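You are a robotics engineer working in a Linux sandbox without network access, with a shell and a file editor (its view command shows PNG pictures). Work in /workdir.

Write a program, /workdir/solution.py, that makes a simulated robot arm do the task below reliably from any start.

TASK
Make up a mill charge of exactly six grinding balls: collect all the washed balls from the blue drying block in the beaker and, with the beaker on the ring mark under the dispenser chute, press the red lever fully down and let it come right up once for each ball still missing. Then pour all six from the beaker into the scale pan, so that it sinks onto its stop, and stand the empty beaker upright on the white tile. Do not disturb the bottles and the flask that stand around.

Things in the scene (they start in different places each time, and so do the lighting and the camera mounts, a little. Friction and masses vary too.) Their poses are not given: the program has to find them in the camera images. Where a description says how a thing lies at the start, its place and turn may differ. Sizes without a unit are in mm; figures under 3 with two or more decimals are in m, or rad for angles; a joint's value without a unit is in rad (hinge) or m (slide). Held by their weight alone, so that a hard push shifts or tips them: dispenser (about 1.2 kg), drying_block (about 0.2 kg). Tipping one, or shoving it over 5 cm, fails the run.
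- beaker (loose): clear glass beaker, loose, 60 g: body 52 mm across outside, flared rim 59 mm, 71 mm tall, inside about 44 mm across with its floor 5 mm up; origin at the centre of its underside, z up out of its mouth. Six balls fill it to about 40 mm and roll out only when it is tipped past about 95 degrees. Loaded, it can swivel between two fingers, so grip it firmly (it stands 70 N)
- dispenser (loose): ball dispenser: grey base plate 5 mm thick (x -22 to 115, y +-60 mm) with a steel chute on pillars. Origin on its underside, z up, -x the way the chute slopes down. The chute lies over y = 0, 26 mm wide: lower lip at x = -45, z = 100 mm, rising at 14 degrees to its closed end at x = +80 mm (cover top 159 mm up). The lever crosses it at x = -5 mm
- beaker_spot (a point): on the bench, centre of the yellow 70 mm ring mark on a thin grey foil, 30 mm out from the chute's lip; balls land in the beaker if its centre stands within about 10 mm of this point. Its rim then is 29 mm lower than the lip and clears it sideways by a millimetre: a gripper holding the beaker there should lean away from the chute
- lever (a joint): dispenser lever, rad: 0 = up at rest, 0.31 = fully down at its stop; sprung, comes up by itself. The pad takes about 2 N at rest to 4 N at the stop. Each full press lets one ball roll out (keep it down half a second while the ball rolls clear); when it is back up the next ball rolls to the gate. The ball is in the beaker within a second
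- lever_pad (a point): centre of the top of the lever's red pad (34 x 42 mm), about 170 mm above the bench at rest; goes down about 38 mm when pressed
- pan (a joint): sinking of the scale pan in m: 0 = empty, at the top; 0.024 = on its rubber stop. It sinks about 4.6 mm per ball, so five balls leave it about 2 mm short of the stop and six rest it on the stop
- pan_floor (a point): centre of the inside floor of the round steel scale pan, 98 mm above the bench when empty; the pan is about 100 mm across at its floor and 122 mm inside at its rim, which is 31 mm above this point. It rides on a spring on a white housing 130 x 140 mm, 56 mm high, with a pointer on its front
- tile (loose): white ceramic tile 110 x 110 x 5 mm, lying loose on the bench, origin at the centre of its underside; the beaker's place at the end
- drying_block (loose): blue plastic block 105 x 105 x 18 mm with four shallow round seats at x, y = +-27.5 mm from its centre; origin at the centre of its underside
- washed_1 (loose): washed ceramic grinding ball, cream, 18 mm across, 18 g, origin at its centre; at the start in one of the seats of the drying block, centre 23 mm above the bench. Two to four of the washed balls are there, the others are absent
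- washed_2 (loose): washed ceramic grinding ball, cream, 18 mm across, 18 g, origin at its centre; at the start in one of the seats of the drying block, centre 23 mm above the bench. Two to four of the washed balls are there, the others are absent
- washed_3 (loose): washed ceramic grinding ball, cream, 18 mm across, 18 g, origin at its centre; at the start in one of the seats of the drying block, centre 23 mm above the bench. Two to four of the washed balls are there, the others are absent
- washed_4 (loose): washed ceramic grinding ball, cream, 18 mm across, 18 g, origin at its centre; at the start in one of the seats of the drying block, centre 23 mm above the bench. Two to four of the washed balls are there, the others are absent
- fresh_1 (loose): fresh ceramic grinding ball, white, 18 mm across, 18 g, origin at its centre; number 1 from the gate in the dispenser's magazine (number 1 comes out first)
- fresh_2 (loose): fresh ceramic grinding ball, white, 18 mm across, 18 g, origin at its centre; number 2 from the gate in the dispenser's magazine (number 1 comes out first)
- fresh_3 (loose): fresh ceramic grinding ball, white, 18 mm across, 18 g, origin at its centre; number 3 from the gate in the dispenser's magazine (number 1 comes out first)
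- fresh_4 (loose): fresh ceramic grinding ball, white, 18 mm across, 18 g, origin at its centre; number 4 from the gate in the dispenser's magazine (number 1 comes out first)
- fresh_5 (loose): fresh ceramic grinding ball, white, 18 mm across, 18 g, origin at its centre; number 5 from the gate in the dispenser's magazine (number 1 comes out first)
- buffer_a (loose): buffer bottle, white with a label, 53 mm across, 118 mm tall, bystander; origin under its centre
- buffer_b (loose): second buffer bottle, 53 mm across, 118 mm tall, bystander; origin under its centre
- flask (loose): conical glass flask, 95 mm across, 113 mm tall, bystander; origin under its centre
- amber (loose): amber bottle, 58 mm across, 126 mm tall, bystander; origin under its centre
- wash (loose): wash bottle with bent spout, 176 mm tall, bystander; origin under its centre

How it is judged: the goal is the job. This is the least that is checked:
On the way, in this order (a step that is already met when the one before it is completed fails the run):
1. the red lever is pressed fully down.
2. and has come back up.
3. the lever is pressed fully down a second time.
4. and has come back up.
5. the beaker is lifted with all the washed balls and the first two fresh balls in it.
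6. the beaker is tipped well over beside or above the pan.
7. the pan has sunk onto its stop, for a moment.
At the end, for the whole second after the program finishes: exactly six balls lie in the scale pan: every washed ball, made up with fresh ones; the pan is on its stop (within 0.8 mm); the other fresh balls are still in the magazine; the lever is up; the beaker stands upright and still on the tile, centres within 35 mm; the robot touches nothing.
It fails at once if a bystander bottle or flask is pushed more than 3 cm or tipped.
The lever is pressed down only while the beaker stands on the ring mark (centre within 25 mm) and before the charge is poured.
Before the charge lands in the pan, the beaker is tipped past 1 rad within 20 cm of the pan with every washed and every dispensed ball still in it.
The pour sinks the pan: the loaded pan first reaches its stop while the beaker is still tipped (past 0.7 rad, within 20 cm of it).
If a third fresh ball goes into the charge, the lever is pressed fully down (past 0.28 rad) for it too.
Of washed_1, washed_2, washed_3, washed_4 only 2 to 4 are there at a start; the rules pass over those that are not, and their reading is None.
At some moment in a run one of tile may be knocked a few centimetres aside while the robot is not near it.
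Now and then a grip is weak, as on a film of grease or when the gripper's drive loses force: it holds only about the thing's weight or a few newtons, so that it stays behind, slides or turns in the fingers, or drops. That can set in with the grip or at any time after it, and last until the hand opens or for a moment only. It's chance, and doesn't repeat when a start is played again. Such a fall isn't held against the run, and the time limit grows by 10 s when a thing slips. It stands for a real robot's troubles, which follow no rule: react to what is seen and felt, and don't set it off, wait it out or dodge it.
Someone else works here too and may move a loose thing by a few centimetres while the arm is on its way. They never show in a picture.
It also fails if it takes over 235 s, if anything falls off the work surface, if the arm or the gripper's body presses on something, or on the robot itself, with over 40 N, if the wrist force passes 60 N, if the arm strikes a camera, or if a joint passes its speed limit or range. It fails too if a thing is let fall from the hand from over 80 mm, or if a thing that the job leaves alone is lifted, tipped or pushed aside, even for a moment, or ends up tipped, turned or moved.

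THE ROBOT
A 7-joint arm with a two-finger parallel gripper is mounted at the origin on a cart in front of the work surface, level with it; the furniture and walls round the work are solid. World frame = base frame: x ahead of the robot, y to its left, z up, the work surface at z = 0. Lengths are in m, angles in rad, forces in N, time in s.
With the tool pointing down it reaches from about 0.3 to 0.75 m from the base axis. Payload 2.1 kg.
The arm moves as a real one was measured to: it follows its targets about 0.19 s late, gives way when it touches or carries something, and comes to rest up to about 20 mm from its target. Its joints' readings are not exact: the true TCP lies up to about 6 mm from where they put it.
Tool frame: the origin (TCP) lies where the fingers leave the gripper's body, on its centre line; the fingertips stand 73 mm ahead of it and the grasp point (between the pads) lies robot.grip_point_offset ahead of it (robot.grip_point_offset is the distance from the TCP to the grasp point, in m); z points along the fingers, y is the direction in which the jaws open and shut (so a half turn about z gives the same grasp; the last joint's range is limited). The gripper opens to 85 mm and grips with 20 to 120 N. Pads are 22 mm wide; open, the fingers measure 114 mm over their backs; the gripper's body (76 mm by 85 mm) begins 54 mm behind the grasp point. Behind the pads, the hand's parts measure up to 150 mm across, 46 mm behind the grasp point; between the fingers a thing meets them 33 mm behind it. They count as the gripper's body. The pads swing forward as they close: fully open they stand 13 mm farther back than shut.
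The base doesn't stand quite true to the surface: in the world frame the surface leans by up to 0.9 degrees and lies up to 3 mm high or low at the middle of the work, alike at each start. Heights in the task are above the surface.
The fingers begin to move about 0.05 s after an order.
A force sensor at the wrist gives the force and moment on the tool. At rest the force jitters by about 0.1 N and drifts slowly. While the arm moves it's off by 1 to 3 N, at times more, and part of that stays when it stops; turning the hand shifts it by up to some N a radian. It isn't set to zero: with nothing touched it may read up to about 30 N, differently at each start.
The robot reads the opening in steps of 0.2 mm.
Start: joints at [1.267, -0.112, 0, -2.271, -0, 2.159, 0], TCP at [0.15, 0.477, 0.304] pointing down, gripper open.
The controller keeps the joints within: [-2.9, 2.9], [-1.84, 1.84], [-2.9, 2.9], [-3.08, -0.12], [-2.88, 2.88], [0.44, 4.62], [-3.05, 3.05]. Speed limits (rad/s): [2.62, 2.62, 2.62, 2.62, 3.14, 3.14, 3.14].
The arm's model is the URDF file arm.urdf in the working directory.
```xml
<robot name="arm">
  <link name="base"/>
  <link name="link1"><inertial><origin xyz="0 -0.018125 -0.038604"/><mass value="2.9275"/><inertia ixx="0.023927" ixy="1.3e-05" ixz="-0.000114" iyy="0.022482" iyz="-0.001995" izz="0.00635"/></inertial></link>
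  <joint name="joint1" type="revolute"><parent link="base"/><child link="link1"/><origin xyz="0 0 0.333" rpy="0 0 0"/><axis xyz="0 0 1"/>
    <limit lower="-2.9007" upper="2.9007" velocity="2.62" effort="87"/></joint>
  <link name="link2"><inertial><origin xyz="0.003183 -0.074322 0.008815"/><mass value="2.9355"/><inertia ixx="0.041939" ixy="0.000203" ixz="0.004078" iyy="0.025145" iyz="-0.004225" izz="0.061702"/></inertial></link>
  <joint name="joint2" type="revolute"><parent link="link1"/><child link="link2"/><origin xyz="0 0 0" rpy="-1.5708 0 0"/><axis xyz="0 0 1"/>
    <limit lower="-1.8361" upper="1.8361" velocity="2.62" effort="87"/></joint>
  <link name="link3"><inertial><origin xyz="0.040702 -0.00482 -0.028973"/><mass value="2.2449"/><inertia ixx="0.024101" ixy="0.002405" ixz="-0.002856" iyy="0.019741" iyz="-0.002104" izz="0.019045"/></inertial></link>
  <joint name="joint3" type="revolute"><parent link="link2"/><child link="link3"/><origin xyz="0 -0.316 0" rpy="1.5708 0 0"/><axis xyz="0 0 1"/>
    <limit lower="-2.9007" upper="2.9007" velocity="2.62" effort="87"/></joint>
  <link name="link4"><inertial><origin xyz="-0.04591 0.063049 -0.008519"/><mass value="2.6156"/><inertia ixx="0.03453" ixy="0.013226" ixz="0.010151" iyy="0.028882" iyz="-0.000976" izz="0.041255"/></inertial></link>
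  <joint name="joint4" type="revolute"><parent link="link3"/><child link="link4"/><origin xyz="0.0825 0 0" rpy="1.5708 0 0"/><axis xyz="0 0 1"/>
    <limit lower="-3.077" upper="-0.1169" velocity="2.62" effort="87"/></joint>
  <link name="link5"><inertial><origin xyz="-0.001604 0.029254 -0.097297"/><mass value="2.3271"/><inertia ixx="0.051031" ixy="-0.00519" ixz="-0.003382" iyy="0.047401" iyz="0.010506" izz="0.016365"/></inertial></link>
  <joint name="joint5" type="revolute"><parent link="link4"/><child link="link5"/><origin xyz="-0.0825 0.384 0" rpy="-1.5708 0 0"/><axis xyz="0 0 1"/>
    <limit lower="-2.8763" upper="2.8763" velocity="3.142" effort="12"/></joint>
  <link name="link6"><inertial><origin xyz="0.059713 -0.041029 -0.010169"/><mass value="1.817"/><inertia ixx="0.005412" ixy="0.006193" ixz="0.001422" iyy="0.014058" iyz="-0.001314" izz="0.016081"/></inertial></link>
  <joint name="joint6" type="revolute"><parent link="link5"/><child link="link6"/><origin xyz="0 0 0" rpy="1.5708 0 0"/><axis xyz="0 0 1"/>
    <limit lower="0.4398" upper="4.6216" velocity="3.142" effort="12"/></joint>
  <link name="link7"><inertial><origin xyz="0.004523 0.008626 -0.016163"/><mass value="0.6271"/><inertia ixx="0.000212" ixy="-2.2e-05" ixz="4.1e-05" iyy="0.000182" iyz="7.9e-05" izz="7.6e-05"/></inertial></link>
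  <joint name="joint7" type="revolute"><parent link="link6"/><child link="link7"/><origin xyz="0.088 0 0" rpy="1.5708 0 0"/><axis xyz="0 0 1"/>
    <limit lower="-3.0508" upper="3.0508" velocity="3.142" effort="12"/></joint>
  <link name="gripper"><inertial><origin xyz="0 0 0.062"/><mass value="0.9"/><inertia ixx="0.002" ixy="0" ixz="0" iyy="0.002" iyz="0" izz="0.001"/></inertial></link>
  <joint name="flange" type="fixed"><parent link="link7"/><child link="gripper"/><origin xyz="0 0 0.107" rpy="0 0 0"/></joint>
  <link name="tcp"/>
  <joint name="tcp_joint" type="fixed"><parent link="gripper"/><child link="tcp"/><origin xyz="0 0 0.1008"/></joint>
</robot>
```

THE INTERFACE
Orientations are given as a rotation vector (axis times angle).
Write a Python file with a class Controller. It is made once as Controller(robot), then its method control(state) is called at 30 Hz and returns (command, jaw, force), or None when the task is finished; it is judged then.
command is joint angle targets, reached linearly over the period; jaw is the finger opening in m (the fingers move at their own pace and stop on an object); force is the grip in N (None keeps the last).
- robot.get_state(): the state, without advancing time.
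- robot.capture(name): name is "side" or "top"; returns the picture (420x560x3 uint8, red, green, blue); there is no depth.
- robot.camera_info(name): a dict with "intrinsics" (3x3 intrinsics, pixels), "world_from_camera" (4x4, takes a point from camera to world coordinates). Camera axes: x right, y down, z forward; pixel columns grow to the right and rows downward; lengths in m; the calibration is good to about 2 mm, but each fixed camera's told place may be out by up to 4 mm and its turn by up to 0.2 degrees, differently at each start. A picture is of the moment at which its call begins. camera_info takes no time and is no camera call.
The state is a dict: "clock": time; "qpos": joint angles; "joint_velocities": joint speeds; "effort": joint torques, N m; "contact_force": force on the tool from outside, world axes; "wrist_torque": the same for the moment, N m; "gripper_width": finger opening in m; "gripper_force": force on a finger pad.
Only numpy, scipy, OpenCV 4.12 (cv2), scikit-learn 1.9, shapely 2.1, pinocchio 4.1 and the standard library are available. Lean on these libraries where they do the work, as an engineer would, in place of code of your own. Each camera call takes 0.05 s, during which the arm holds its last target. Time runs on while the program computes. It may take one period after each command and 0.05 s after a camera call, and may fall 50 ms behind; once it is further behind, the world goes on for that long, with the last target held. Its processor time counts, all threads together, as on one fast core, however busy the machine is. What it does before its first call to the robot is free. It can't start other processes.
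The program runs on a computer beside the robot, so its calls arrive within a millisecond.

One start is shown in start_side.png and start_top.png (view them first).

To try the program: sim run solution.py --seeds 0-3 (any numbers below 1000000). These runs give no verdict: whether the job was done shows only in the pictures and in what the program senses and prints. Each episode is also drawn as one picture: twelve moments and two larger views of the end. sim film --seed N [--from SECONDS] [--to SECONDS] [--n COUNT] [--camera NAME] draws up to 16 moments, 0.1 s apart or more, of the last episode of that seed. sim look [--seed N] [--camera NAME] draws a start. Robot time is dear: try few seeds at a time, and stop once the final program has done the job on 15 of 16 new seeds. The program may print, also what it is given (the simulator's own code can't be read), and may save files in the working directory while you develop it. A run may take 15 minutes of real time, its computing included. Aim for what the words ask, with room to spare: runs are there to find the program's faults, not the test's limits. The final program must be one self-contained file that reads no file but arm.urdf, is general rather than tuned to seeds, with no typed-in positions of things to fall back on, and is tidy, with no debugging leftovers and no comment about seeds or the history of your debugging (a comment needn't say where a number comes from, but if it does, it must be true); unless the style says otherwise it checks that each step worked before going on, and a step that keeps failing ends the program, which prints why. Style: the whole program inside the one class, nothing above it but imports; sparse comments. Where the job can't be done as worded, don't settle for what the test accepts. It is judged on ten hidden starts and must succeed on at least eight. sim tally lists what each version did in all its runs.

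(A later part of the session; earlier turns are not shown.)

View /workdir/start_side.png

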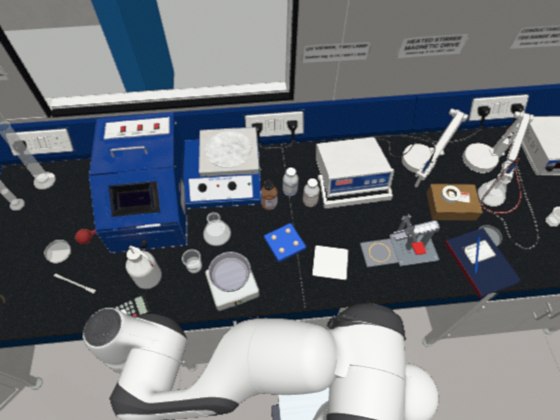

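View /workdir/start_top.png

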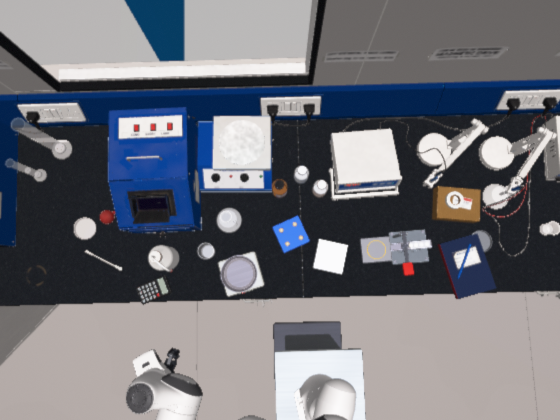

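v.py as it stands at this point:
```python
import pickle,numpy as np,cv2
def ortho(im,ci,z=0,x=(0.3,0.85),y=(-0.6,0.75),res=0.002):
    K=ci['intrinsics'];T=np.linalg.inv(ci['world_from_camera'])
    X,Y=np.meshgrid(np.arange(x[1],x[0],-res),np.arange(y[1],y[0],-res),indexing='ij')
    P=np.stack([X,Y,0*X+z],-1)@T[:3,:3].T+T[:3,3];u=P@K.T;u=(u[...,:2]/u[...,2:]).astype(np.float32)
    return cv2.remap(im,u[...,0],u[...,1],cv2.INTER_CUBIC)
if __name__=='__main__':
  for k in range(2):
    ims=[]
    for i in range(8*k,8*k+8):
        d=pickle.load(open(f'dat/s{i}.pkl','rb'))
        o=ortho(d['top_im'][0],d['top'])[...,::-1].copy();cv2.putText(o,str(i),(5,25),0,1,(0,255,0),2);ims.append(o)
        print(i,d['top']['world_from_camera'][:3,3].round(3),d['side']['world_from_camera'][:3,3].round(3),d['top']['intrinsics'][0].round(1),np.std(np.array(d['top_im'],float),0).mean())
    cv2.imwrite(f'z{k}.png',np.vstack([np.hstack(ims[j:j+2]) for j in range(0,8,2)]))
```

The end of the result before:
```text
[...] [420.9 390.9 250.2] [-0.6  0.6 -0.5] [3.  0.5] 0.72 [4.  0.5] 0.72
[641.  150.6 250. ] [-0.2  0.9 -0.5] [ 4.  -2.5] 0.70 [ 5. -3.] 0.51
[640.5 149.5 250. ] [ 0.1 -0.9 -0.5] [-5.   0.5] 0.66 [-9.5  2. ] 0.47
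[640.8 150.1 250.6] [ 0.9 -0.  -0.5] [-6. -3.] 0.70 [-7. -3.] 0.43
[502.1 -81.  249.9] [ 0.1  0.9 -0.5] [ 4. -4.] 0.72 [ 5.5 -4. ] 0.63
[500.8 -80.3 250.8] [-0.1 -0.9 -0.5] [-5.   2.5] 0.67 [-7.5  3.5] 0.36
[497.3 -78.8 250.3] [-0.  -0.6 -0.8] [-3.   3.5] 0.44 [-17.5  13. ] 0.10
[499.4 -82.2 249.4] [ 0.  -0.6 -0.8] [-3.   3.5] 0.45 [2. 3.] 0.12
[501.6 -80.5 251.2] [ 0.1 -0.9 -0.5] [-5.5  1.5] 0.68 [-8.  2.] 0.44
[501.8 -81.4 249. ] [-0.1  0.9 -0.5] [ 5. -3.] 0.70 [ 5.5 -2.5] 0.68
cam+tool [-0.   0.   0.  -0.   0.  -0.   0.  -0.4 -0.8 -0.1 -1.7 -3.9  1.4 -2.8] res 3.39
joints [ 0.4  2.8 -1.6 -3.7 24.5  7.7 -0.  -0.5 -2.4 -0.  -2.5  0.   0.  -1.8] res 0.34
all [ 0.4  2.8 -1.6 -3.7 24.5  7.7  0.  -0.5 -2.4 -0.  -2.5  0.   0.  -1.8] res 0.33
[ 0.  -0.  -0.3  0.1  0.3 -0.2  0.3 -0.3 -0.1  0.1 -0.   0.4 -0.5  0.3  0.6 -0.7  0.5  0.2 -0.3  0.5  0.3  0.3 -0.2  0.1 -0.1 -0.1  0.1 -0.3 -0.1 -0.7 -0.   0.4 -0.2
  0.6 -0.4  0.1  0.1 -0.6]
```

```bash
cd /workdir; cat > solution.py <<'E'
import cv2
import numpy as np
import pinocchio as pin
import shapely
from scipy import ndimage, optimize, signal, spatial


class Controller:
    """Makes up a six-ball mill charge. Steps are generators that yield once per control period.

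    A hand pose is (x, y, z of the grasp point, yaw, lean): the fingers point `lean` off the
    vertical towards the heading `yaw`. A thing's pose is (x, y, yaw) on the bench.
    """

    DT = 1 / 30
    # Servo model, fitted to the arm's logged torques.
    DELAY = 3
    JOINT_K = np.diag([40., 30, 50, 25, 35, 25, 10])
    JOINT_D = np.diag([4., 6, 5, 5, 3, 2, 1])
    HAND_K = np.diag([400., 400, 400, 15, 15, 15])
    HAND_D = np.diag([37., 37, 37, 2, 2, 2])
    FRICTION = np.array([.75, 1., .66, .8, .72, .76, .45])

    WORKSPACE = ((.35, .80), (-.55, .70))
    TIP = .019
    GRIP_HEIGHT = .046
    RING = (-.075, 0., 0.)
    PAD = (-.011, -.0775, .170)
    HALF_SIDE = {'block': .0525, 'tile': .055}
    THICKNESS = {'block': .018, 'tile': .005}
    MIN_MATCH = {'block': .4, 'tile': .4, 'dispenser': .22, 'beaker': .22, 'pan': .3}
    # Spheres (x, y, z, radius) covering the arm, by joint, and the hand, from the grasp point.
    ARM = {2: [(0, -.1, 0, .08), (0, 0, .06, .08), (0, 0, -.06, .08)],
           3: [(0, 0, -.04, .075), (0, 0, -.13, .075), (.05, .04, 0, .075)],
           4: [(0, 0, .05, .075), (0, 0, -.05, .075)],
           5: [(0, 0, -.32, .075), (0, 0, -.24, .07), (0, .05, -.16, .06), (0, .08, -.08, .055),
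               (0, .075, 0, .06), (0, 0, 0, .06)],
           6: [(.05, 0, 0, .05)]}
    HAND = [(0, 0, -.09, .044), (0, 0, -.13, .044), (0, 0, -.18, .048), (.04, .04, -.185, .036),
            (0, 0, -.235, .052), (0, 0, -.29, .052)]

    def __init__(self, robot):
        cv2.setNumThreads(1)
        self.model = pin.buildModelFromUrdf('arm.urdf')
        self.data = self.model.createData()
        self.tcp = self.model.getFrameId('tcp')
        self.flange = self.model.getFrameId('flange')
        self.shapes = self.make_shapes()
        self.robot = robot
        self.reach = robot.grip_point_offset
        self.cameras = {}
        for name in ('top', 'side'):
            info = robot.camera_info(name)
            self.cameras[name] = info['intrinsics'] @ np.linalg.inv(info['world_from_camera'])[:3]
        self.state = robot.get_state()
        self.q = self.state['qpos'].copy()
        self.joints = self.q
        self.pose = np.r_[self.hand(self.q)[0], self.q[0] - self.q[6], 0]
        self.trail = [self.q] * (self.DELAY + 1)
        self.zero = np.zeros(7)
        self.load = np.zeros(7)
        self.touching = False
        self.jaw, self.force = .04, 40
        self.bench = 0.
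        self.grip = None
        self.images, self.things = {}, {}
        self.script = self.job()

    def control(self, state):
        self.state = state
        self.joints = state['qpos'] + self.zero
        try:
            next(self.script)
        except StopIteration:
            return None
        except RuntimeError as why:
            self.say(f'giving up: {why}')
            return None
        return self.servo() - self.zero, self.jaw, self.force

    def say(self, text):
        print(f'{self.state["clock"]:5.1f} s  {text}')

    # ---- the job

    def job(self):
        self.survey()
        yield from self.calibrate()
        yield from self.find('block')
        washed = len(self.seated_balls())
        self.say(f'{washed} washed balls')
        if not 2 <= washed <= 4:
            raise RuntimeError('expected two to four washed balls on the block')
        yield from self.seat_beaker()
        yield from self.collect(washed)
        for _ in range(6 - washed):
            yield from self.dispense()
        yield from self.pour()
        yield from self.park()
        self.say('done')

    def calibrate(self):
        """Shows the pads to the top camera and solves for its offset and the joints' zeros."""
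        rows, seen = [], []
        for name in ('beaker', 'block', 'tile', 'dispenser'):
            if len(seen) >= 4:
                break
            spots = self.grid(self.things[name], .15, .02)
            spots[:, 2] = .25
            glare = ndimage.maximum_filter(np.nan_to_num(self.channel('top', 'grey'), nan=255), 21)
            cost = self.sample('top', glare, spots).clip(90) / 200 + np.linalg.norm(spots[:, :2] - self.things[name][:2], axis=1)
            spots = spots[np.argsort(cost)[:30]]
            side = np.sign(self.pose[4]) or 1
            views = self.choose([[np.r_[p, np.arctan2(p[1], p[0]) - np.pi / 2, lean] for lean in (1.05 * side, -1.05 * side)]
                                 for p in spots], costs=np.sort(cost)[:30] / 10)
            for view in views:
                yield from self.go(view, spin=1.9)
                yield from self.wait(.2)
                shift, match = self.see_pads()
                if match > .4:
                    point, R = self.hand(self.joints)
                    J = pin.computeFrameJacobian(self.model, self.data, self.joints, self.tcp, pin.LOCAL_WORLD_ALIGNED)
                    ray = point - self.eye('top')
                    flatten = np.c_[np.eye(2), -ray[:2] / ray[2]]
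                    rows.append(np.c_[flatten @ (J[:3] - pin.skew(self.reach * R[:, 2]) @ J[3:]), np.eye(2)])
                    seen.append(shift)
        if len(seen) < 3:
            raise RuntimeError('the finger pads are not seen by the top camera')
        spread = np.r_[.004, .004, .004, .004, .02, .008, .004, .004, .004]
        A, b = np.vstack(rows), np.hstack(seen)
        x = spread * optimize.least_squares(lambda x: np.r_[(A @ (x * spread) - b) / .0007, x], np.zeros(9), loss='soft_l1').x
        self.say(f'calibrated to {1e3 * np.abs(A @ x - b).max():.1f} mm: {np.round(x * 1e3, 1)}')
        for name in self.cameras:
            self.shift_camera(name, -x[7:])
        for pose in self.things.values():
            pose[:2] -= x[7:]
        self.clutter = spatial.cKDTree(self.clutter.data - np.r_[x[7:], 0])
        for share in np.linspace(0, 1, 8):
            self.zero = share * x[:7]
            yield

    def clear_ring(self):
        """Slides the block or the tile just far enough aside if it lies on the ring mark."""
        for name in ('tile', 'block'):
            start = self.things[name][:2].copy()
            for attempt in range(4):
                if self.outline(name).distance(shapely.Point(self.ring_spot())) > .029 and self.spot_error() < (.005 if attempt else .002):
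                    break
                if self.outline(name).distance(shapely.Point(self.ring())) > .031:
                    break
                if attempt == 3:
                    raise RuntimeError(f'the {name} cannot be slid off the ring mark')
                self.say(f'sliding the {name} off the ring mark')
                yield from self.slide(name, start)

    def slide(self, name, start):
        self.jaw, self.force = 0., 100
        height = self.bench + self.THICKNESS[name] + self.TIP
        yield from self.find(name)
        here = self.things[name]
        goals = np.array([start + r * np.array([np.cos(a), np.sin(a)])
                          for r in np.arange(.008, .0441, .004) for a in np.arange(0, 6.28, .13)])
        others = shapely.union_all([self.outline(n) for n in ('block', 'tile', 'dispenser', 'pan') if n != name])
        costs = []
        for goal in goals:
            square = self.outline(name, np.r_[goal, here[2]])
            near = self.clutter.query(np.c_[square.exterior.coords, np.full(5, .02)])[0].min()
            costs.append(5 * max(0, .036 - square.distance(shapely.Point(self.ring()))) + np.linalg.norm(goal - here[:2])
                         + 5 * square.buffer(.003).intersection(others).area + 10 * max(0, .015 - near))
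        goal = goals[np.argmin(costs)]
        press, = self.choose([[p] for p in self.stances(np.r_[here[:2], height], self.things['dispenser'][2] + np.arange(-1, 2) * .3, [0, .15])], ignore=[name])
        yield from self.go(press + [0, 0, .025, 0, 0])
        if not (yield from self.touch(.035)):
            raise RuntimeError(f'the {name} is not felt where it is seen')
        self.touching = True
        yield from self.move(self.pose - [0, 0, .002, 0, 0], speed=.02)
        stop = np.r_[goal, self.pose[2:]]
        ahead = (stop - self.pose) / np.linalg.norm(stop - self.pose)
        yield from self.move(stop + .01 * ahead, speed=.025, until=lambda: (stop[:2] - self.hand(self.joints)[0][:2]) @ ahead[:2] < .002)
        self.touching = False
        yield from self.move(np.r_[self.hand(self.joints)[0], self.pose[3:]] + [0, 0, .04, 0, 0], speed=.1)
        self.things[name][:2] = goal
        yield from self.find(name)

    def seat_beaker(self):
        for _ in range(4):
            yield from self.clear_ring()
            if not (yield from self.take_beaker(.5)):
                continue
            origin = self.pose.copy()
            near = np.linalg.norm(origin[:2] - self.ring()) < .03
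            yield from self.lift_beaker(.012 if near else .06)
            if not near:
                for _ in range(2):
                    yield from self.go(self.ring_stance() + self.away(.012, .05))
                    yield from self.find('dispenser', stay=True)
                    self.track('block'), self.track('tile')
            goal = self.ring_stance()
            if self.spot_error() > .008:
                self.say('the ring mark is covered: putting the beaker back')
                goal = origin
                yield from self.go(goal + [0, 0, .04, 0, 0])
            elif not near:
                yield from self.move(goal + self.away(.01, .035), goal + self.away(.003, .022), speed=.06)
            yield from self.set_down(goal)
            yield from self.find('beaker', 'dispenser')
            if self.on_ring():
                return
        raise RuntimeError('the beaker does not stay on the ring mark')

    def on_ring(self):
        error = np.linalg.norm(self.things['beaker'][:2] - self.ring())
        self.say(f'the beaker is {1e3 * error:.0f} mm from the middle of the ring')
        return error < .008

    def collect(self, count):
        yield from self.find('block')
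        balls = self.seated_balls()
        for _ in range(count + 5):
            if not balls:
                return
            ball = min(balls, key=lambda p: np.linalg.norm(p[:2] - self.pose[:2]))
            balls = [p for p in balls if p is not ball]
            moved = (yield from self.take_ball(ball)) and (yield from self.drop_ball())
            if not moved or not balls:
                yield from self.find('block', 'beaker')
                balls = self.seated_balls() + self.stray_balls()
        if balls:
            raise RuntimeError('the washed balls cannot be got into the beaker')

    def take_ball(self, ball):
        self.jaw, self.force = .038, 30
        yield from self.step_aside(ball + self.circle(.018, 0, 8), near=True)
        self.snap()
        found, match = self.fit(self.ball_shape(ball[2]), self.grid(ball * [1, 1, 0], .008, .002), ['top'])
        if match < .3 or np.linalg.norm(found[:2] - ball[:2]) > .006:
            self.say('the ball is no longer where it was')
            return False
        point = np.r_[found[:2], self.bench + ball[2] - .005 + self.TIP]
        grasp, = self.choose([[p] for p in self.stances(point, np.arange(0, np.pi, np.pi / 12), [0])], ignore=['block'])
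        yield from self.go(grasp + [0, 0, .026, 0, 0])
        yield from self.settle(.002)
        yield from self.move(grasp + [0, 0, .008, 0, 0], speed=.05, until=self.pushed(5))
        felt = yield from self.touch(.022)
        level = self.hand(self.joints)[0][2]
        seated = ball[2] > .02
        if felt and seated and abs(level - grasp[2]) < .007:
            self.bench = level - self.TIP + .0013 - self.THICKNESS['block']
        yield from self.move(np.r_[self.pose[:2], level + (.0015 if seated else .005), self.pose[3:]], speed=.03)
        held = yield from self.close(.015, .021)
        if not held:
            self.say('missed the ball')
            self.jaw = .038
            yield from self.wait(.3)
        yield from self.move(self.pose + [0, 0, .04, 0, 0], speed=.2)
        return held

    def drop_ball(self):
        def release():
            options = self.stances(np.r_[self.things['beaker'][:2], self.bench + .083],
                                   self.things['dispenser'][2] + np.array([0, -.3, .3]), [.55])
            options = [[p - np.r_[.0145 * self.turn(p)[:, 2], 0, 0]] for p in options]
            return self.choose(options, ignore=['beaker'])[0]

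        def lost():
            return self.state['gripper_width'] < .012

        if not (yield from self.go(release() + self.away(.025, .022), until=lost)):
            yield from self.find('beaker')
            yield from self.go(release() + self.away(.005, .014), until=lost, direct=.04)
            yield from self.move(release(), speed=.05, until=lost)
            yield from self.settle(.002)
        held = not lost()
        self.jaw = .028
        if held:
            yield from self.wait(.4)
        else:
            self.say('the ball slipped out')
        yield from self.move(self.pose + self.away(.02, .04), speed=.2)
        return held

    def dispense(self):
        for _ in range(3):
            self.jaw, self.force = 0., 100
            if np.linalg.norm(self.pose[:2] - self.lever_stance()[:2]) > .02:
                yield from self.go(self.lever_stance() + [0, 0, .025, 0, 0])
            yield from self.find('dispenser', 'beaker')
            if not self.on_ring():
                yield from self.seat_beaker()
                continue
            top = self.lever_stance()
            yield from self.go(top + [0, 0, .012, 0, 0], direct=.03)
            yield from self.settle(.002)
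            # The pad swings towards its pivot as it goes down.
            yaw = self.things['dispenser'][2]
            inward = np.array([-np.sin(yaw), np.cos(yaw), 0, 0, 0])
            stopped = self.pushed(7)
            if not (yield from self.move(top + .001 * inward - [0, 0, .022, 0, 0], speed=.06, until=stopped)):
                yield from self.move(top + .004 * inward - [0, 0, .05, 0, 0], speed=.016, until=stopped)
            self.touching = True
            yield from self.move(self.pose - [0, 0, .002, 0, 0], speed=.02)
            yield from self.wait(.7)
            depth = top[2] - self.hand(self.joints)[0][2]
            self.touching = False
            yield from self.move(top + [0, 0, .025, 0, 0], speed=.08)
            yield from self.wait(.5)
            self.say(f'the lever went down {1e3 * depth:.0f} mm')
            if .029 < depth < .045:
                return
        raise RuntimeError('the lever cannot be pressed to its stop')

    def lever_stance(self):
        dispenser = self.things['dispenser']
        point = self.place(dispenser, [self.PAD])[0] + [0, 0, self.bench + self.TIP]
        return self.choose([[p] for p in self.stances(point, [dispenser[2] + np.pi / 2], [0])], ignore=['dispenser'])[0]

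    def pour(self):
        for _ in range(3):
            if not (yield from self.take_beaker(.85)):
                continue
            yield from self.lift_beaker(.06)
            for _ in range(2):
                arc = self.pour_arc()
                yield from self.go(arc[0], speed=.25, spin=1.)
                before = self.things['pan'].copy()
                yield from self.find('pan', stay=True)
                if np.linalg.norm(self.things['pan'] - before) < .008:
                    break
            arc = self.pour_arc()
            yield from self.move(*arc[:4], speed=.15, spin=.8)
            yield from self.move(*arc[4:], speed=.1, spin=.3)
            yield from self.wait(1.5)
            self.snap()
            yield from self.move(*[p + [0, 0, .01, 0, 0] for p in arc[-2:1:-1]], speed=.2)
            return
        raise RuntimeError('the charge cannot be poured')

    def pour_arc(self):
        """Hand poses that tip the beaker about the lower lip of its mouth, just over the pan."""
        lean, height = self.grip['lean'], self.grip['height']
        options = []
        for yaw in self.pose[3] + np.arange(-6, 7) * .2:
            ahead = np.sign(lean) * np.array([np.cos(yaw), np.sin(yaw), 0])
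            arc = []
            for tilt in (.4, .8, 1.1, 1.35, 1.55, 1.8, 2.05):
                c, s = np.cos(tilt), np.sin(tilt)
                lip = np.r_[self.things['pan'][:2], self.bench + .141 + .071 * max(c, -.08)] - .02 * ahead
                point = lip - (.071 - height) * (s * ahead + [0, 0, c]) - .0295 * (c * ahead - [0, 0, s])
                arc.append(np.r_[point, yaw, lean - np.sign(lean) * tilt])
            options.append(arc)
        return self.choose(options, ignore=['pan'])

    def park(self):
        for _ in range(4):
            if self.grip or (yield from self.take_beaker(.5)):
                yield from self.find('tile')
                for _ in range(2):
                    before = self.things['tile'].copy()
                    yield from self.go(self.tile_stance() + [0, 0, .045, 0, 0])
                    yield from self.find('tile', stay=True)
                    if np.linalg.norm((self.things['tile'] - before)[:2]) < .008:
                        break
                yield from self.set_down(self.tile_stance())
            yield from self.find('tile', 'beaker')
            error = np.linalg.norm((self.things['beaker'] - self.things['tile'])[:2])
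            self.say(f'the beaker is {1e3 * error:.0f} mm from the middle of the tile')
            if error < .02:
                return
        raise RuntimeError('the beaker does not stay on the tile')

    def tile_stance(self):
        point = np.r_[self.things['tile'][:2], self.bench + self.THICKNESS['tile'] + self.grip['height']]
        return self.choose([[p] for p in self.stances(point, np.arange(0, 6.28, np.pi / 12), [self.grip['lean']], flip=False)])[0]

    # ---- handling the beaker

    def ring(self):
        return self.place(self.things['dispenser'], [self.RING])[0, :2]

    def ring_spot(self):
        """The place nearest the middle of the ring where the beaker clears the block and the tile."""
        spots = self.grid(np.r_[self.ring(), 0], .012, .001)[:, :2]
        room = shapely.distance(shapely.points(spots), self.outline('block') | self.outline('tile'))
        return spots[np.argmin(np.linalg.norm(spots - self.ring(), axis=1) + 10 * (.03 - room).clip(0))]

    def spot_error(self):
        return np.linalg.norm(self.ring_spot() - self.ring())

    def ring_stance(self):
        lean = self.grip['lean']
        headings = self.things['dispenser'][2] + np.arange(-2, 3) * .15 + np.pi * (lean < 0)
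        point = np.r_[self.ring_spot(), self.bench + self.grip['height']]
        return self.choose([[p] for p in self.stances(point, headings, [lean], flip=False)], ignore=['block'])[0]

    def away(self, out, up):
        """A step away from the chute and upwards."""
        yaw = self.things['dispenser'][2]
        return np.array([-out * np.cos(yaw), -out * np.sin(yaw), up, 0, 0])

    def take_beaker(self, lean):
        def stance():
            at = self.things['beaker'][:2]
            level = self.bench + self.GRIP_HEIGHT + self.THICKNESS['tile'] * self.outline('tile').contains(shapely.Point(at))
            if np.linalg.norm(at - self.ring()) < .04:
                headings = self.things['dispenser'][2] + np.arange(-2, 3) * .15
            else:
                headings = np.arange(0, 6.28, np.pi / 12)
            options = self.stances(np.r_[at, level], headings, [lean])
            return self.choose([[p, p + [0, 0, .065, 0, 0]] for p in options], ignore=['beaker'], jaw=.085)[0]

        self.jaw, self.force = .085, 58
        for _ in range(3):
            grasp = stance()
            yield from self.go(grasp + [0, 0, .065, 0, 0])
            yield from self.find('beaker')
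            if np.linalg.norm(self.things['beaker'][:2] - grasp[:2]) < .008:
                break
        grasp[:2] = self.things['beaker'][:2]
        yield from self.go(grasp + [0, 0, .055, 0, 0], direct=.03)
        blocked = yield from self.move(grasp, speed=.055, until=self.pushed(5))
        if not blocked:
            yield from self.settle(.0015)
            if (yield from self.close(.049, .061)):
                self.grip = dict(lean=grasp[4], height=self.GRIP_HEIGHT, width=self.state['gripper_width'])
                return True
        self.say('missed the beaker')
        self.jaw = .085
        yield from self.wait(.5)
        yield from self.move(self.pose + [0, 0, .07, 0, 0], speed=.1)
        return False

    def lift_beaker(self, height):
        start = self.pose
        if np.linalg.norm(start[:2] - self.ring()) < .04 and height > .02:
            out = .012 + max(0, -(start[:2] - self.ring()) @ self.away(1, 0)[:2])
            yield from self.move(start + [0, 0, .008, 0, 0], start + self.away(out - .005, .021), start + self.away(out, .035),
                                 start + self.away(out, height), speed=.05)
        else:
            yield from self.move(start + [0, 0, height, 0, 0], speed=.08)

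    def set_down(self, goal):
        yield from self.move(goal + [0, 0, .011, 0, 0], speed=.04, until=self.pushed(4))
        yield from self.settle(.0015)
        if not (yield from self.touch(.025)):
            raise RuntimeError('nothing is felt under the beaker')
        self.touching = True
        yield from self.move(np.r_[self.pose[:2], self.hand(self.joints)[0][2], self.pose[3:]], speed=.02)
        self.jaw, self.grip = .085, None
        yield from self.wait(.5)
        self.touching = False
        self.things['beaker'][:2] = self.pose[:2]
        yield from self.move(self.pose + np.r_[-.03 * self.turn(self.pose)[:2, 2], .07, 0, 0], speed=.15)

    # ---- motion

    def servo(self):
        """The target that makes the soft, sticky arm follow self.q."""
        past = self.trail
        v = (self.q - past[-1]) / self.DT
        a = (self.q - 2 * past[-1] + past[-2]) / self.DT ** 2
        error = past[-self.DELAY] - self.joints
        self.trail = past[1:] + [self.q]
        J = pin.computeFrameJacobian(self.model, self.data, self.q, self.flange, pin.LOCAL_WORLD_ALIGNED)
        K = self.JOINT_K + J.T @ self.HAND_K @ J
        D = self.JOINT_D + J.T @ self.HAND_D @ J
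        drive = v / .004
        if not self.touching:
            self.load = np.clip(self.load + 1.5 * self.DT * K @ error.clip(-.01, .01), -4, 4)
            drive = drive + .8 * np.tanh(error / .0025)
        inertia = pin.crba(self.model, self.data, self.q)
        torque = D @ v + inertia @ a.clip(-4, 4) + self.FRICTION * drive.clip(-1, 1) + self.load
        return self.q + np.linalg.solve(K, torque)

    def hand(self, q):
        pin.framesForwardKinematics(self.model, self.data, q)
        frame = self.data.oMf[self.tcp]
        return frame.translation + self.reach * frame.rotation[:, 2], frame.rotation.copy()

    def turn(self, pose):
        return pin.rpy.rpyToMatrix(np.pi, -pose[4], pose[3])

    def ik(self, pose, q):
        R = self.turn(pose)
        p = pose[:3] - self.reach * R[:, 2]
        for _ in range(15):
            J = pin.computeFrameJacobian(self.model, self.data, q, self.tcp, pin.LOCAL_WORLD_ALIGNED)
            frame = pin.updateFramePlacement(self.model, self.data, self.tcp)
            error = np.concatenate([p - frame.translation, pin.log3(R @ frame.rotation.T)])
            if np.abs(error).max() < 2e-5:
                inside = (q > self.model.lowerPositionLimit + .1) & (q < self.model.upperPositionLimit - .1)
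                return q if inside.all() else None
            J[:, 2] = 0
            step = J.T @ np.linalg.solve(J @ J.T + 1e-6 * np.eye(6), error)
            q = q + step / max(1, 2 * np.abs(step).max())
        return None

    def solve(self, pose):
        """Joint angles for a pose, or None if it is out of reach or near the wrist's singularity."""
        bearing = np.arctan2(pose[1], pose[0])
        q = np.array([bearing, 0, 0, -2.2, 0, 2.2, bearing - pose[3]])
        for share in np.linspace(0, 1, 2 + int(abs(pose[4]) / .4)):
            q = self.ik(pose * [1, 1, 1, 1, share], q)
            if q is None:
                return None
        return q if abs(q[4]) < 1.9 and abs(q[6]) < 2.8 and (q[5] < 2.85 or abs(pose[4]) < .01) else None

    def plan(self, waypoints):
        poses, qs = [self.pose], [self.q]
        for goal in waypoints:
            gap = goal - poses[-1]
            n = 1 + int(max(np.linalg.norm(gap[:3]) / .02, np.abs(gap[3:]).max() / .08))
            for pose in np.linspace(poses[-1], goal, n + 1)[1:]:
                q = self.ik(pose, qs[-1])
                if q is None or np.abs(q - qs[-1]).max() > .45:
                    return None
                poses.append(pose)
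                qs.append(q)
        return np.c_[poses, qs]

    def move(self, *waypoints, speed=.35, spin=1.5, until=None):
        """Follows straight lines with rounded corners; returns True if `until` cut it short."""
        path = self.plan(waypoints)
        if path is None:
            raise RuntimeError(f'the arm cannot reach {np.round(waypoints[-1], 3)}')
        step = np.diff(path, axis=0)
        spans = np.maximum(np.linalg.norm(step[:, :3], axis=1) / speed, np.abs(step[:, 3:]).max(1) / spin)
        times = np.r_[0, np.cumsum(spans + 1e-6)]
        window = signal.windows.hann(int(np.clip(speed * 60, 8, 20)))[1:-1]
        ticks = np.arange(2 - len(window), times[-1] / self.DT + len(window)) * self.DT
        smooth = [np.convolve(np.interp(ticks, times, column), window / window.sum(), 'valid') for column in path.T]
        for row in np.transpose(smooth):
            self.pose, self.q = row[:5], row[5:]
            yield
            if until and until():
                return True
        return False

    def go(self, goal, direct=.012, **options):
        """Travels to a pose at the lowest height that clears everything on the way."""
        start = self.pose
        if np.linalg.norm((goal - start)[:2]) < direct and np.abs(goal - start)[3:].max() < .35:
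            return (yield from self.move(goal, **{'speed': .12, **options}))
        routes = []
        for z in np.arange(max(start[2], goal[2]), .36, .025):
            first, last = np.r_[start[:2], z, start[3:]], np.r_[goal[:2], z, goal[3:]]
            upright = [(first + share * (last - first)) * [1, 1, 1, 1, 0] for share in (.3, .7)]
            for way in ([first, last], [first, *upright, last]):
                path = self.plan(way + [goal])
                if path is not None and (path[:, 10] < 2.95)[np.abs(path[:, 4]) > .1].all():
                    routes.append((self.clearance(path[path[:, 2] > z - 1e-4, 5:][::2]), way))
                    break
            if routes and routes[-1][0] > .02:
                break
        if not routes:
            raise RuntimeError(f'there is no way to {np.round(goal, 3)}')
        return (yield from self.move(*max(routes, key=lambda r: r[0])[1], goal, **options))

    def wait(self, seconds):
        for _ in range(round(seconds / self.DT)):
            yield

    def settle(self, tolerance):
        yield from self.wait(.13)
        for _ in range(25):
            if np.linalg.norm(self.hand(self.joints)[0] - self.pose[:3]) < tolerance:
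                return
            yield

    def pushed(self, newtons):
        rest = self.state['contact_force'][2]
        return lambda: self.state['contact_force'][2] - rest > newtons

    def touch(self, depth):
        yield from self.wait(.1)
        felt = yield from self.move(self.pose - [0, 0, depth, 0, 0], speed=.016, until=self.pushed(2.5))
        yield from self.wait(.1)
        return felt

    def close(self, least, most):
        self.jaw = 0.
        widths = []
        while len(widths) < 8 or (np.ptp(widths[-5:]) > .0005 and len(widths) < 45):
            widths.append(self.state['gripper_width'])
            yield
        return least < widths[-1] < most

    # ---- clearance

    def spheres(self, q, jaw):
        point, R = self.hand(q)
        local = self.HAND + [(0, s * y, z, r) for s in (-1, 1) for y, z, r in
                             ((jaw / 2 + .005, .005 - 2 * jaw ** 2, .012), (jaw / 2 + .014, -.028, .018), (.035 + jaw / 4, -.055, .021))]
        parts = [(point, R, np.array(local))]
        parts += [(self.data.oMi[j].translation, self.data.oMi[j].rotation, np.array(s)) for j, s in self.ARM.items()]
        return np.vstack([np.c_[p + s[:, :3] @ R.T, s[:, 3]] for p, R, s in parts])

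    def clearance(self, qs, ignore=(), jaw=None):
        jaw = max(self.jaw, self.state['gripper_width'] if self.grip else 0) if jaw is None else jaw
        balls = [self.spheres(q, jaw) for q in qs]
        if self.grip:
            ignore = [*ignore, 'beaker']
            down = np.array([-np.sin(self.grip['lean']), 0, np.cos(self.grip['lean'])])
            balls += [np.r_[p + R @ down * depth, .036] for p, R in map(self.hand, qs) for depth in (0, .025)]
        balls = np.vstack(balls)
        known = np.vstack([self.place(pose, self.solid(name)) for name, pose in self.things.items() if name not in ignore])
        gaps = [tree.query(balls[:, :3], distance_upper_bound=.15)[0] for tree in (self.clutter, spatial.cKDTree(known))]
        return (np.minimum(*gaps) - balls[:, 3]).min()

    def solid(self, name):
        """Points on the parts of a thing that the hand could run into."""
        if name == 'dispenser':
            chute = [(x, y, .111 + x / 4 + z) for x in np.arange(-.045, .09, .012) for y in (-.013, .013) for z in (0, .028 * (x > -.02))]
            return np.array(chute + [(x, y, .17) for x in (-.02, .005) for y in np.arange(-.1, .06, .012)])
        return {'pan': lambda: np.vstack([self.circle(r, z) for r, z in ((.062, .129), (.035, .129), (.055, .1), (.09, .056))]),
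                'beaker': lambda: np.vstack([self.circle(.0295, .071), self.circle(.026, .035)]),
                'block': lambda: self.box(-.036, .036, -.036, .036, .03),
                'tile': lambda: np.zeros((0, 3))}[name]()

    def outline(self, name, pose=None):
        pose = self.things[name] if pose is None else pose
        if name == 'pan':
            return shapely.Point(pose[:2]).buffer(.09)
        h = self.HALF_SIDE.get(name)
        x0, x1, y = (-h, h, h) if h else (-.022, .115, .06)
        return shapely.Polygon(self.place(pose, [(x0, -y, 0), (x1, -y, 0), (x1, y, 0), (x0, y, 0)])[:, :2])

    def stances(self, point, headings, leans, flip=True):
        """Hand poses at a point, with the equivalent half and whole turns of the wrist."""
        bearing = np.arctan2(point[1], point[0])
        return [np.r_[point, heading + k * np.pi, lean * (-1) ** k] for heading in headings for lean in leans
                for k in range(-4, 5, 1 if flip else 2) if abs(heading + k * np.pi - bearing) < 2.8]

    def choose(self, options, costs=None, **scene):
        """The reachable list of poses with the most room around it and the least turning."""
        best, best_merit = None, -np.inf
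        costs = np.zeros(len(options)) if costs is None else costs
        costs = costs + [.003 * abs(poses[0][3] - self.pose[3]) for poses in options]
        for i in np.argsort(costs):
            if .03 - costs[i] <= best_merit:
                break
            qs = [self.solve(pose) for pose in options[i]]
            if all(q is not None for q in qs):
                merit = min(self.clearance(qs, **scene), .03) - costs[i]
                if merit > best_merit:
                    best, best_merit = options[i], merit
        if best is None:
            raise RuntimeError(f'{np.round(options[0][0][:3], 3)} is out of reach')
        return [pose.copy() for pose in best]

    # ---- looking

    def survey(self):
        self.snap()
        self.first_images = self.images
        for name in self.MIN_MATCH:
            self.things[name], match = self.search(name, ['top'] if name in self.HALF_SIDE else None)
            if match < self.MIN_MATCH[name]:
                raise RuntimeError(f'the {name} is not found')
        gaps = [self.things[n] - self.fit(self.shapes[n], self.grid(self.things[n], .016, .002), ['side'])[0] for n in self.HALF_SIDE]
        self.shift_camera('side', np.mean(gaps, axis=0)[:2])
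        for name in self.things:
            self.track(name, .012)
        self.map_clutter()

    def map_clutter(self):
        """The visual hull of whatever stands on the dark bench besides the known things."""
        masks = {}
        for name, image in self.images.items():
            masks[name] = ndimage.binary_fill_holes(~((image.max(2) < 110) & (np.ptp(image, axis=2) < 25))).astype(np.uint8)
        masks['top'][np.isnan(self.images['top'][..., 0])] = 0
        for name, pose in self.things.items():
            base = {'dispenser': self.box(-.13, .12, -.066, .066, 0, .004), 'pan': self.circle(.1, .03), 'beaker': self.circle(.028, 0),
                    }.get(name, self.box(-.06, .06, -.06, .06, 0, .006))
            pixels = self.project('top', self.place(pose, np.vstack([base, self.solid(name)])))
            hull = cv2.convexHull(pixels.round().astype(np.int32))
            cv2.fillConvexPoly(masks['top'], hull, 0)
            cv2.polylines(masks['top'], [hull], True, 0, 3)
        masks['top'] = cv2.morphologyEx(masks['top'], cv2.MORPH_OPEN, np.ones((2, 2)))
        (x0, x1), (y0, y1) = self.WORKSPACE
        cells = np.stack(np.meshgrid(np.arange(x0 + .02, x1 + .1, .006), np.arange(y0, y1, .006), np.arange(.005, .26, .01), indexing='ij'), -1)
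        full = np.all([self.sample(name, mask.astype(np.float32), cells) > .5 for name, mask in masks.items()], axis=0)
        full = np.logical_and.accumulate(full, axis=2) | (full & (cells[..., 2] < .18) & (cells[..., 2] > .14))
        self.clutter = spatial.cKDTree(cells[full & ~ndimage.binary_erosion(full)])

    def snap(self):
        """Takes both pictures and blanks the arm out of them."""
        self.images = {}
        for name in self.cameras:
            image = self.robot.capture(name).astype(np.float32)
            image[self.arm_mask(name, self.joints) > 0] = np.nan
            self.images[name] = image

    def arm_mask(self, camera, q):
        balls = self.spheres(q, self.state['gripper_width'])
        depth = balls[:, :3] @ self.cameras[camera][2, :3] + self.cameras[camera][2, 3]
        focal = np.linalg.norm(np.cross(self.cameras[camera][0, :3], self.cameras[camera][2, :3]))
        mask = np.zeros((420, 560), np.uint8)
        for centre, radius in zip(self.project(camera, balls[:, :3]), 1.08 * focal * balls[:, 3] / depth):
            cv2.circle(mask, centre.round().astype(int).tolist(), int(radius + .5), 1, -1)
        return mask

    def find(self, *names, stay=False):
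        """Updates where things are, moving the arm out of the view if it must and may."""
        yield from self.wait(.15)
        self.snap()
        missing = [name for name in names if not self.track(name)]
        if missing and not stay:
            points = [self.place(self.things[n], np.vstack([p[2][-1] for p in self.shapes[n]])) for n in missing]
            yield from self.step_aside(np.vstack(points))
            self.snap()
            for name in missing:
                if not self.track(name):
                    pose, match = self.search(name)
                    if match < 1.5 * self.MIN_MATCH[name]:
                        raise RuntimeError(f'the {name} is not found')
                    self.things[name] = pose

    def step_aside(self, points, near=False):
        """Moves to a pose close by from which the top camera sees the points."""
        def hides(q):
            return self.sample('top', self.arm_mask('top', q).astype(np.float32), points).max() > 0

        if hides(self.joints) or (near and np.linalg.norm(points.mean(0)[:2] - self.pose[:2]) > .2):
            centre = points.mean(0)[:2]
            options = [np.r_[centre + r * np.array([np.cos(a), np.sin(a)]), z, self.pose[3], self.pose[4] * bool(self.grip)]
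                       for r in (.07, .1, .13, .16, .2, .25, .3) for a in np.arange(0, 6.28, np.pi / 6) for z in (.14, .24)]
            options.sort(key=lambda p: np.linalg.norm(p[:3] - self.pose[:3]) + np.linalg.norm(p[:2] - centre) + p[2] / 2)
            for pose in options:
                q = self.solve(pose) if pose[0] > self.WORKSPACE[0][0] else None
                if q is not None and not hides(q) and self.clearance([q]) > .025:
                    yield from self.go(pose)
                    break
        yield from self.wait(.15)

    def track(self, name, span=.048):
        shape, last = self.shapes[name], self.things[name]
        shares = [self.visible(shape, last, camera) for camera in self.cameras]
        if max(shares) < .7:
            return False
        yaws = (0,) if name in ('beaker', 'pan') else np.arange(-.48, .5, .08)
        pose, match = self.fit(shape, self.grid(last, span, .003 if len(yaws) == 1 else .006, yaws))
        self.debug(name, pose, match, shares)
        if match < self.MIN_MATCH[name]:
            return False
        self.things[name] = pose
        return True

    def search(self, name, cameras=None):
        """Looks for a thing anywhere in the workspace."""
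        if name in ('beaker', 'pan'):
            (x0, x1), (y0, y1) = self.WORKSPACE
            starts = [np.stack(np.meshgrid(np.arange(x0, x1, .005), np.arange(y0, y1, .005), 0.), -1).reshape(-1, 3)]
        elif name == 'dispenser':
            turns = np.c_[np.zeros((126, 2)), np.arange(-63, 63) * .05]
            turns[:, :2] = -self.place(turns, [self.PAD])[:, 0, :2]
            starts = [np.vstack([turns + g for g in self.grid(p, .003, .003)]) for p in self.blobs('red', 90, self.PAD[2], .011, .025)]
        else:
            colour = ('blue', 90) if name == 'block' else ('grey', 190)
            starts = [self.grid(p, .012, .004, np.arange(-.8, .8, .1)) for p in self.blobs(*colour, self.THICKNESS[name], .04, .075)]
        return max([self.fit(self.shapes[name], s, cameras) for s in starts], key=lambda r: r[1], default=(None, 0))

    def blobs(self, colour, level, z, least, most):
        """Centres of the patches of a colour whose inscribed circle has the given radius."""
        (x0, x1), (y0, y1) = self.WORKSPACE
        cells = np.stack(np.meshgrid(np.arange(x0 - .08, x1, .003), np.arange(y0, y1, .003), z, indexing='ij'), -1)[:, :, 0]
        depth = .003 * ndimage.distance_transform_edt(ndimage.binary_fill_holes(self.sample('top', self.channel('top', colour), cells) > level))
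        labels, n = ndimage.label((depth == ndimage.maximum_filter(depth, 15)) & (depth > least) & (depth < most), np.ones((3, 3)))
        return [cells[labels == i + 1].mean(0) * [1, 1, 0] for i in range(n)]

    def seated_balls(self):
        seats = self.place(self.things['block'], [(x, y, .023) for x in (-.0275, .0275) for y in (-.0275, .0275)])
        return [p for p in seats if not self.sample('top', self.channel('top', 'blue'), p + self.circle(.003, 0, 6)).mean() > 40]

    def stray_balls(self):
        return []

    def see_pads(self):
        """How far from their expected place the top camera sees the pads' bright upper edges."""
        point, R = self.hand(self.joints)
        image = self.robot.capture('top').astype(np.float32)

        def marks(across, along):
            y = self.state['gripper_width'] / 2 + .0035 + across
            return point + np.array([(np.sign(R[2, 0]) * .011, s * y, z - .004) for s in (-1, 1) for z in along]) @ R.T

        length = np.linspace(-.014, .014, 5)
        shape = [('grey', 100, [marks(0, length), marks(s * .006, length)]) for s in (-1, 1)]
        shape += [('grey', 100, [marks(0, [s * .016]), marks(0, [s * .022])]) for s in (-1, 1)]
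        scene, self.images = self.images, {'top': image}
        shift, match = self.fit(shape, self.grid(np.zeros(3), .018, .001), ['top'])
        self.images = scene
        return shift[:2], match

    # ---- fitting shapes to pictures

    def make_shapes(self):
        """Each part is (colour, contrast, [bright points, darker points beside them, ...])."""
        def edge(colour, contrast, *box):
            return colour, contrast, [self.box(*box, -.003), self.box(*box, .003)]

        ring = [self.circle(r, 0) + self.RING for r in (.034, .027, .041)]
        x, y, z = self.PAD
        circle = self.circle
        return {'block': [edge('blue', 120, -.0525, .0525, -.0525, .0525, .018)],
                'tile': [edge('grey', 160, -.055, .055, -.055, .055, .005)],
                'dispenser': [edge('red', 150, x - .017, x + .017, y - .021, y + .021, z),
                              edge('grey', 80, -.022, .115, -.06, .06, .005), ('yellow', 40, ring)],
                'pan': [('grey', 30, [circle(.046, .098), circle(.055, .113)]), ('grey', 30, [circle(.065, .129), circle(.057, .129)])],
                'beaker': [('grey', 40, [circle(.0275, .071), circle(.0335, .071)]), ('grey', 40, [circle(.0275, .071), circle(.0215, .071)]),
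                           ('grey', 80, [circle(.020, .004), circle(.028, .004)])]}

    def ball_shape(self, z):
        return [(colour, contrast, [self.circle(.005, z, 12), self.circle(.013, z, 12)]) for colour, contrast in (('yellow', 120), ('grey', 120))]

    def fit(self, shape, starts, cameras=None):
        """The best-matching pose near the starts, and its mean contrast where it is in view."""
        cameras = cameras or list(self.cameras)
        parts = [(camera, self.channel(camera, colour), contrast, np.vstack(points), len(points))
                 for camera in cameras for colour, contrast, points in shape]

        def match(poses):
            total = weight = 0
            for camera, image, contrast, points, n in parts:
                values = self.sample(camera, image, self.place(poses, points)).reshape(len(poses), n, -1)
                steps = np.tanh((values[:, 0] - values[:, 1:].max(1)) / contrast)
                total, weight = total + np.nan_to_num(steps).mean(1), weight + np.isfinite(steps).mean(1)
            return total / np.maximum(weight, .45 * len(parts))

        turns = np.ptp(starts[:, 2]) > 0
        poses = starts
        for step in (.002, .001, .0005):
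            poses = self.grid(poses[np.argmax(match(poses))], 2 * step, step, np.arange(-2, 3) * step * 12 if turns else (0,))
        scores = match(poses)
        return poses[np.argmax(scores)], scores.max()

    def visible(self, shape, pose, camera):
        points = self.place(pose, np.vstack([part[2][-1] for part in shape]))
        return np.isfinite(self.sample(camera, self.images[camera][..., 0], points)).mean()

    def channel(self, camera, colour):
        weights = {'grey': (1 / 3, 1 / 3, 1 / 3), 'blue': (-1, 0, 1), 'red': (1, -.5, -.5), 'yellow': (.5, .5, -1)}[colour]
        return self.images[camera] @ np.float32(weights)

    def project(self, camera, points):
        u = points @ self.cameras[camera][:, :3].T + self.cameras[camera][:, 3]
        return u[..., :2] / u[..., 2:]

    def sample(self, camera, image, points):
        u = self.project(camera, points)
        return ndimage.map_coordinates(image, [u[..., 1], u[..., 0]], order=1, mode='nearest')

    def eye(self, camera):
        return -np.linalg.solve(self.cameras[camera][:, :3], self.cameras[camera][:, 3])

    def shift_camera(self, camera, shift):
        self.cameras[camera][:, 3] -= self.cameras[camera][:, :2] @ shift

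    def place(self, pose, points):
        points = np.asarray(points)
        c, s = np.cos(pose[..., 2:]), np.sin(pose[..., 2:])
        x = pose[..., 0:1] + c * points[:, 0] - s * points[:, 1]
        y = pose[..., 1:2] + s * points[:, 0] + c * points[:, 1]
        return np.stack([x, y, np.broadcast_to(points[:, 2], x.shape)], -1)

    def grid(self, centre, span, step, yaws=(0,)):
        a = np.arange(-span, span + step / 2, step)
        return np.stack(np.meshgrid(a, a, yaws), -1).reshape(-1, 3) + centre

    def circle(self, radius, z, n=24):
        a = np.arange(n) * 2 * np.pi / n
        return np.c_[radius * np.cos(a), radius * np.sin(a), np.full(n, z)]

    def box(self, x0, x1, y0, y1, z, grow=0., n=8):
        x, y, one = np.linspace(x0, x1, n + 2)[1:-1], np.linspace(y0, y1, n + 2)[1:-1], np.ones(n)
        return np.c_[np.r_[x, x, one * (x0 - grow), one * (x1 + grow)],
                     np.r_[one * (y0 - grow), one * (y1 + grow), y, y], np.full(4 * n, z)]

    def debug(self, *a):
        pass
E
cat > off.py <<'E'
import pickle,numpy as np,cv2,time,sys
from solution import Controller
class Rb:
    grip_point_offset=.0539
    def __init__(s,i): s.d=pickle.load(open(f'dat/s{i}.pkl','rb'))
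    def get_state(s): return s.d['st']
    def camera_info(s,n): return s.d[n]
    def capture(s,n): return s.d[n+'_im'][0]
if __name__=='__main__':
  R=pickle.load(open('R.pkl','rb'));ims=[]
  for i in range(48):
    c=Controller(Rb(i));M={};c.debug=lambda n,p,m,s:M.__setitem__(n,m);t=time.time();c.survey();t=time.time()-t
    bad=[k for k in c.things if np.linalg.norm(c.things[k][:2]-R[i][k.replace('dispenser','disp')][0][:2])>.012]
    c.jaw=.085;at=c.things['beaker'][:2];t2=time.time()
    g=c.choose([[p,p+[0,0,.065,0,0]] for p in c.stances(np.r_[at,.046],np.arange(0,6.28,np.pi/12),[.5])],ignore=['beaker'],jaw=.085)
    print(i,'%.1f %.1f'%(t,time.time()-t2),' '.join('%s %.2f'%x for x in M.items()),bad,len(c.seated_balls()),c.things['pan'][:2].round(2),'grasp',g[0][3:].round(2),'%.3f'%c.clearance([c.solve(p) for p in g],['beaker']))
    if i<12:
        H=np.zeros((90,215));P=c.clutter.data;np.maximum.at(H,(((.9-P[:,0])/.006).round().astype(int).clip(0,89),((.7-P[:,1])/.006).round().astype(int)),P[:,2])
        ims.append(cv2.resize(cv2.applyColorMap((H*980).astype(np.uint8),cv2.COLORMAP_JET),None,fx=2.1,fy=2.1,interpolation=0))
  cv2.imwrite('z0.png',np.vstack([np.hstack(ims[j:j+3]) for j in range(0,12,3)]))
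  L,P,C=pickle.load(open('exp3.pkl','rb'));c=Controller(Rb(2));o=[]
  for q,w,im in [P[1],P[4],P[6],P[9]]:
    r=[]
    for n in im:
        z=im[n][...,::-1].copy();cv2.drawContours(z,cv2.findContours(c.arm_mask(n,q),cv2.RETR_LIST,1)[0],-1,(0,255,0));r.append(z[150:,100:500])
    o.append(np.hstack(r))
  cv2.imwrite('z1.png',np.vstack([np.hstack(o[:2]),np.hstack(o[2:])]))
E
OMP_NUM_THREADS=1 python off.py
```

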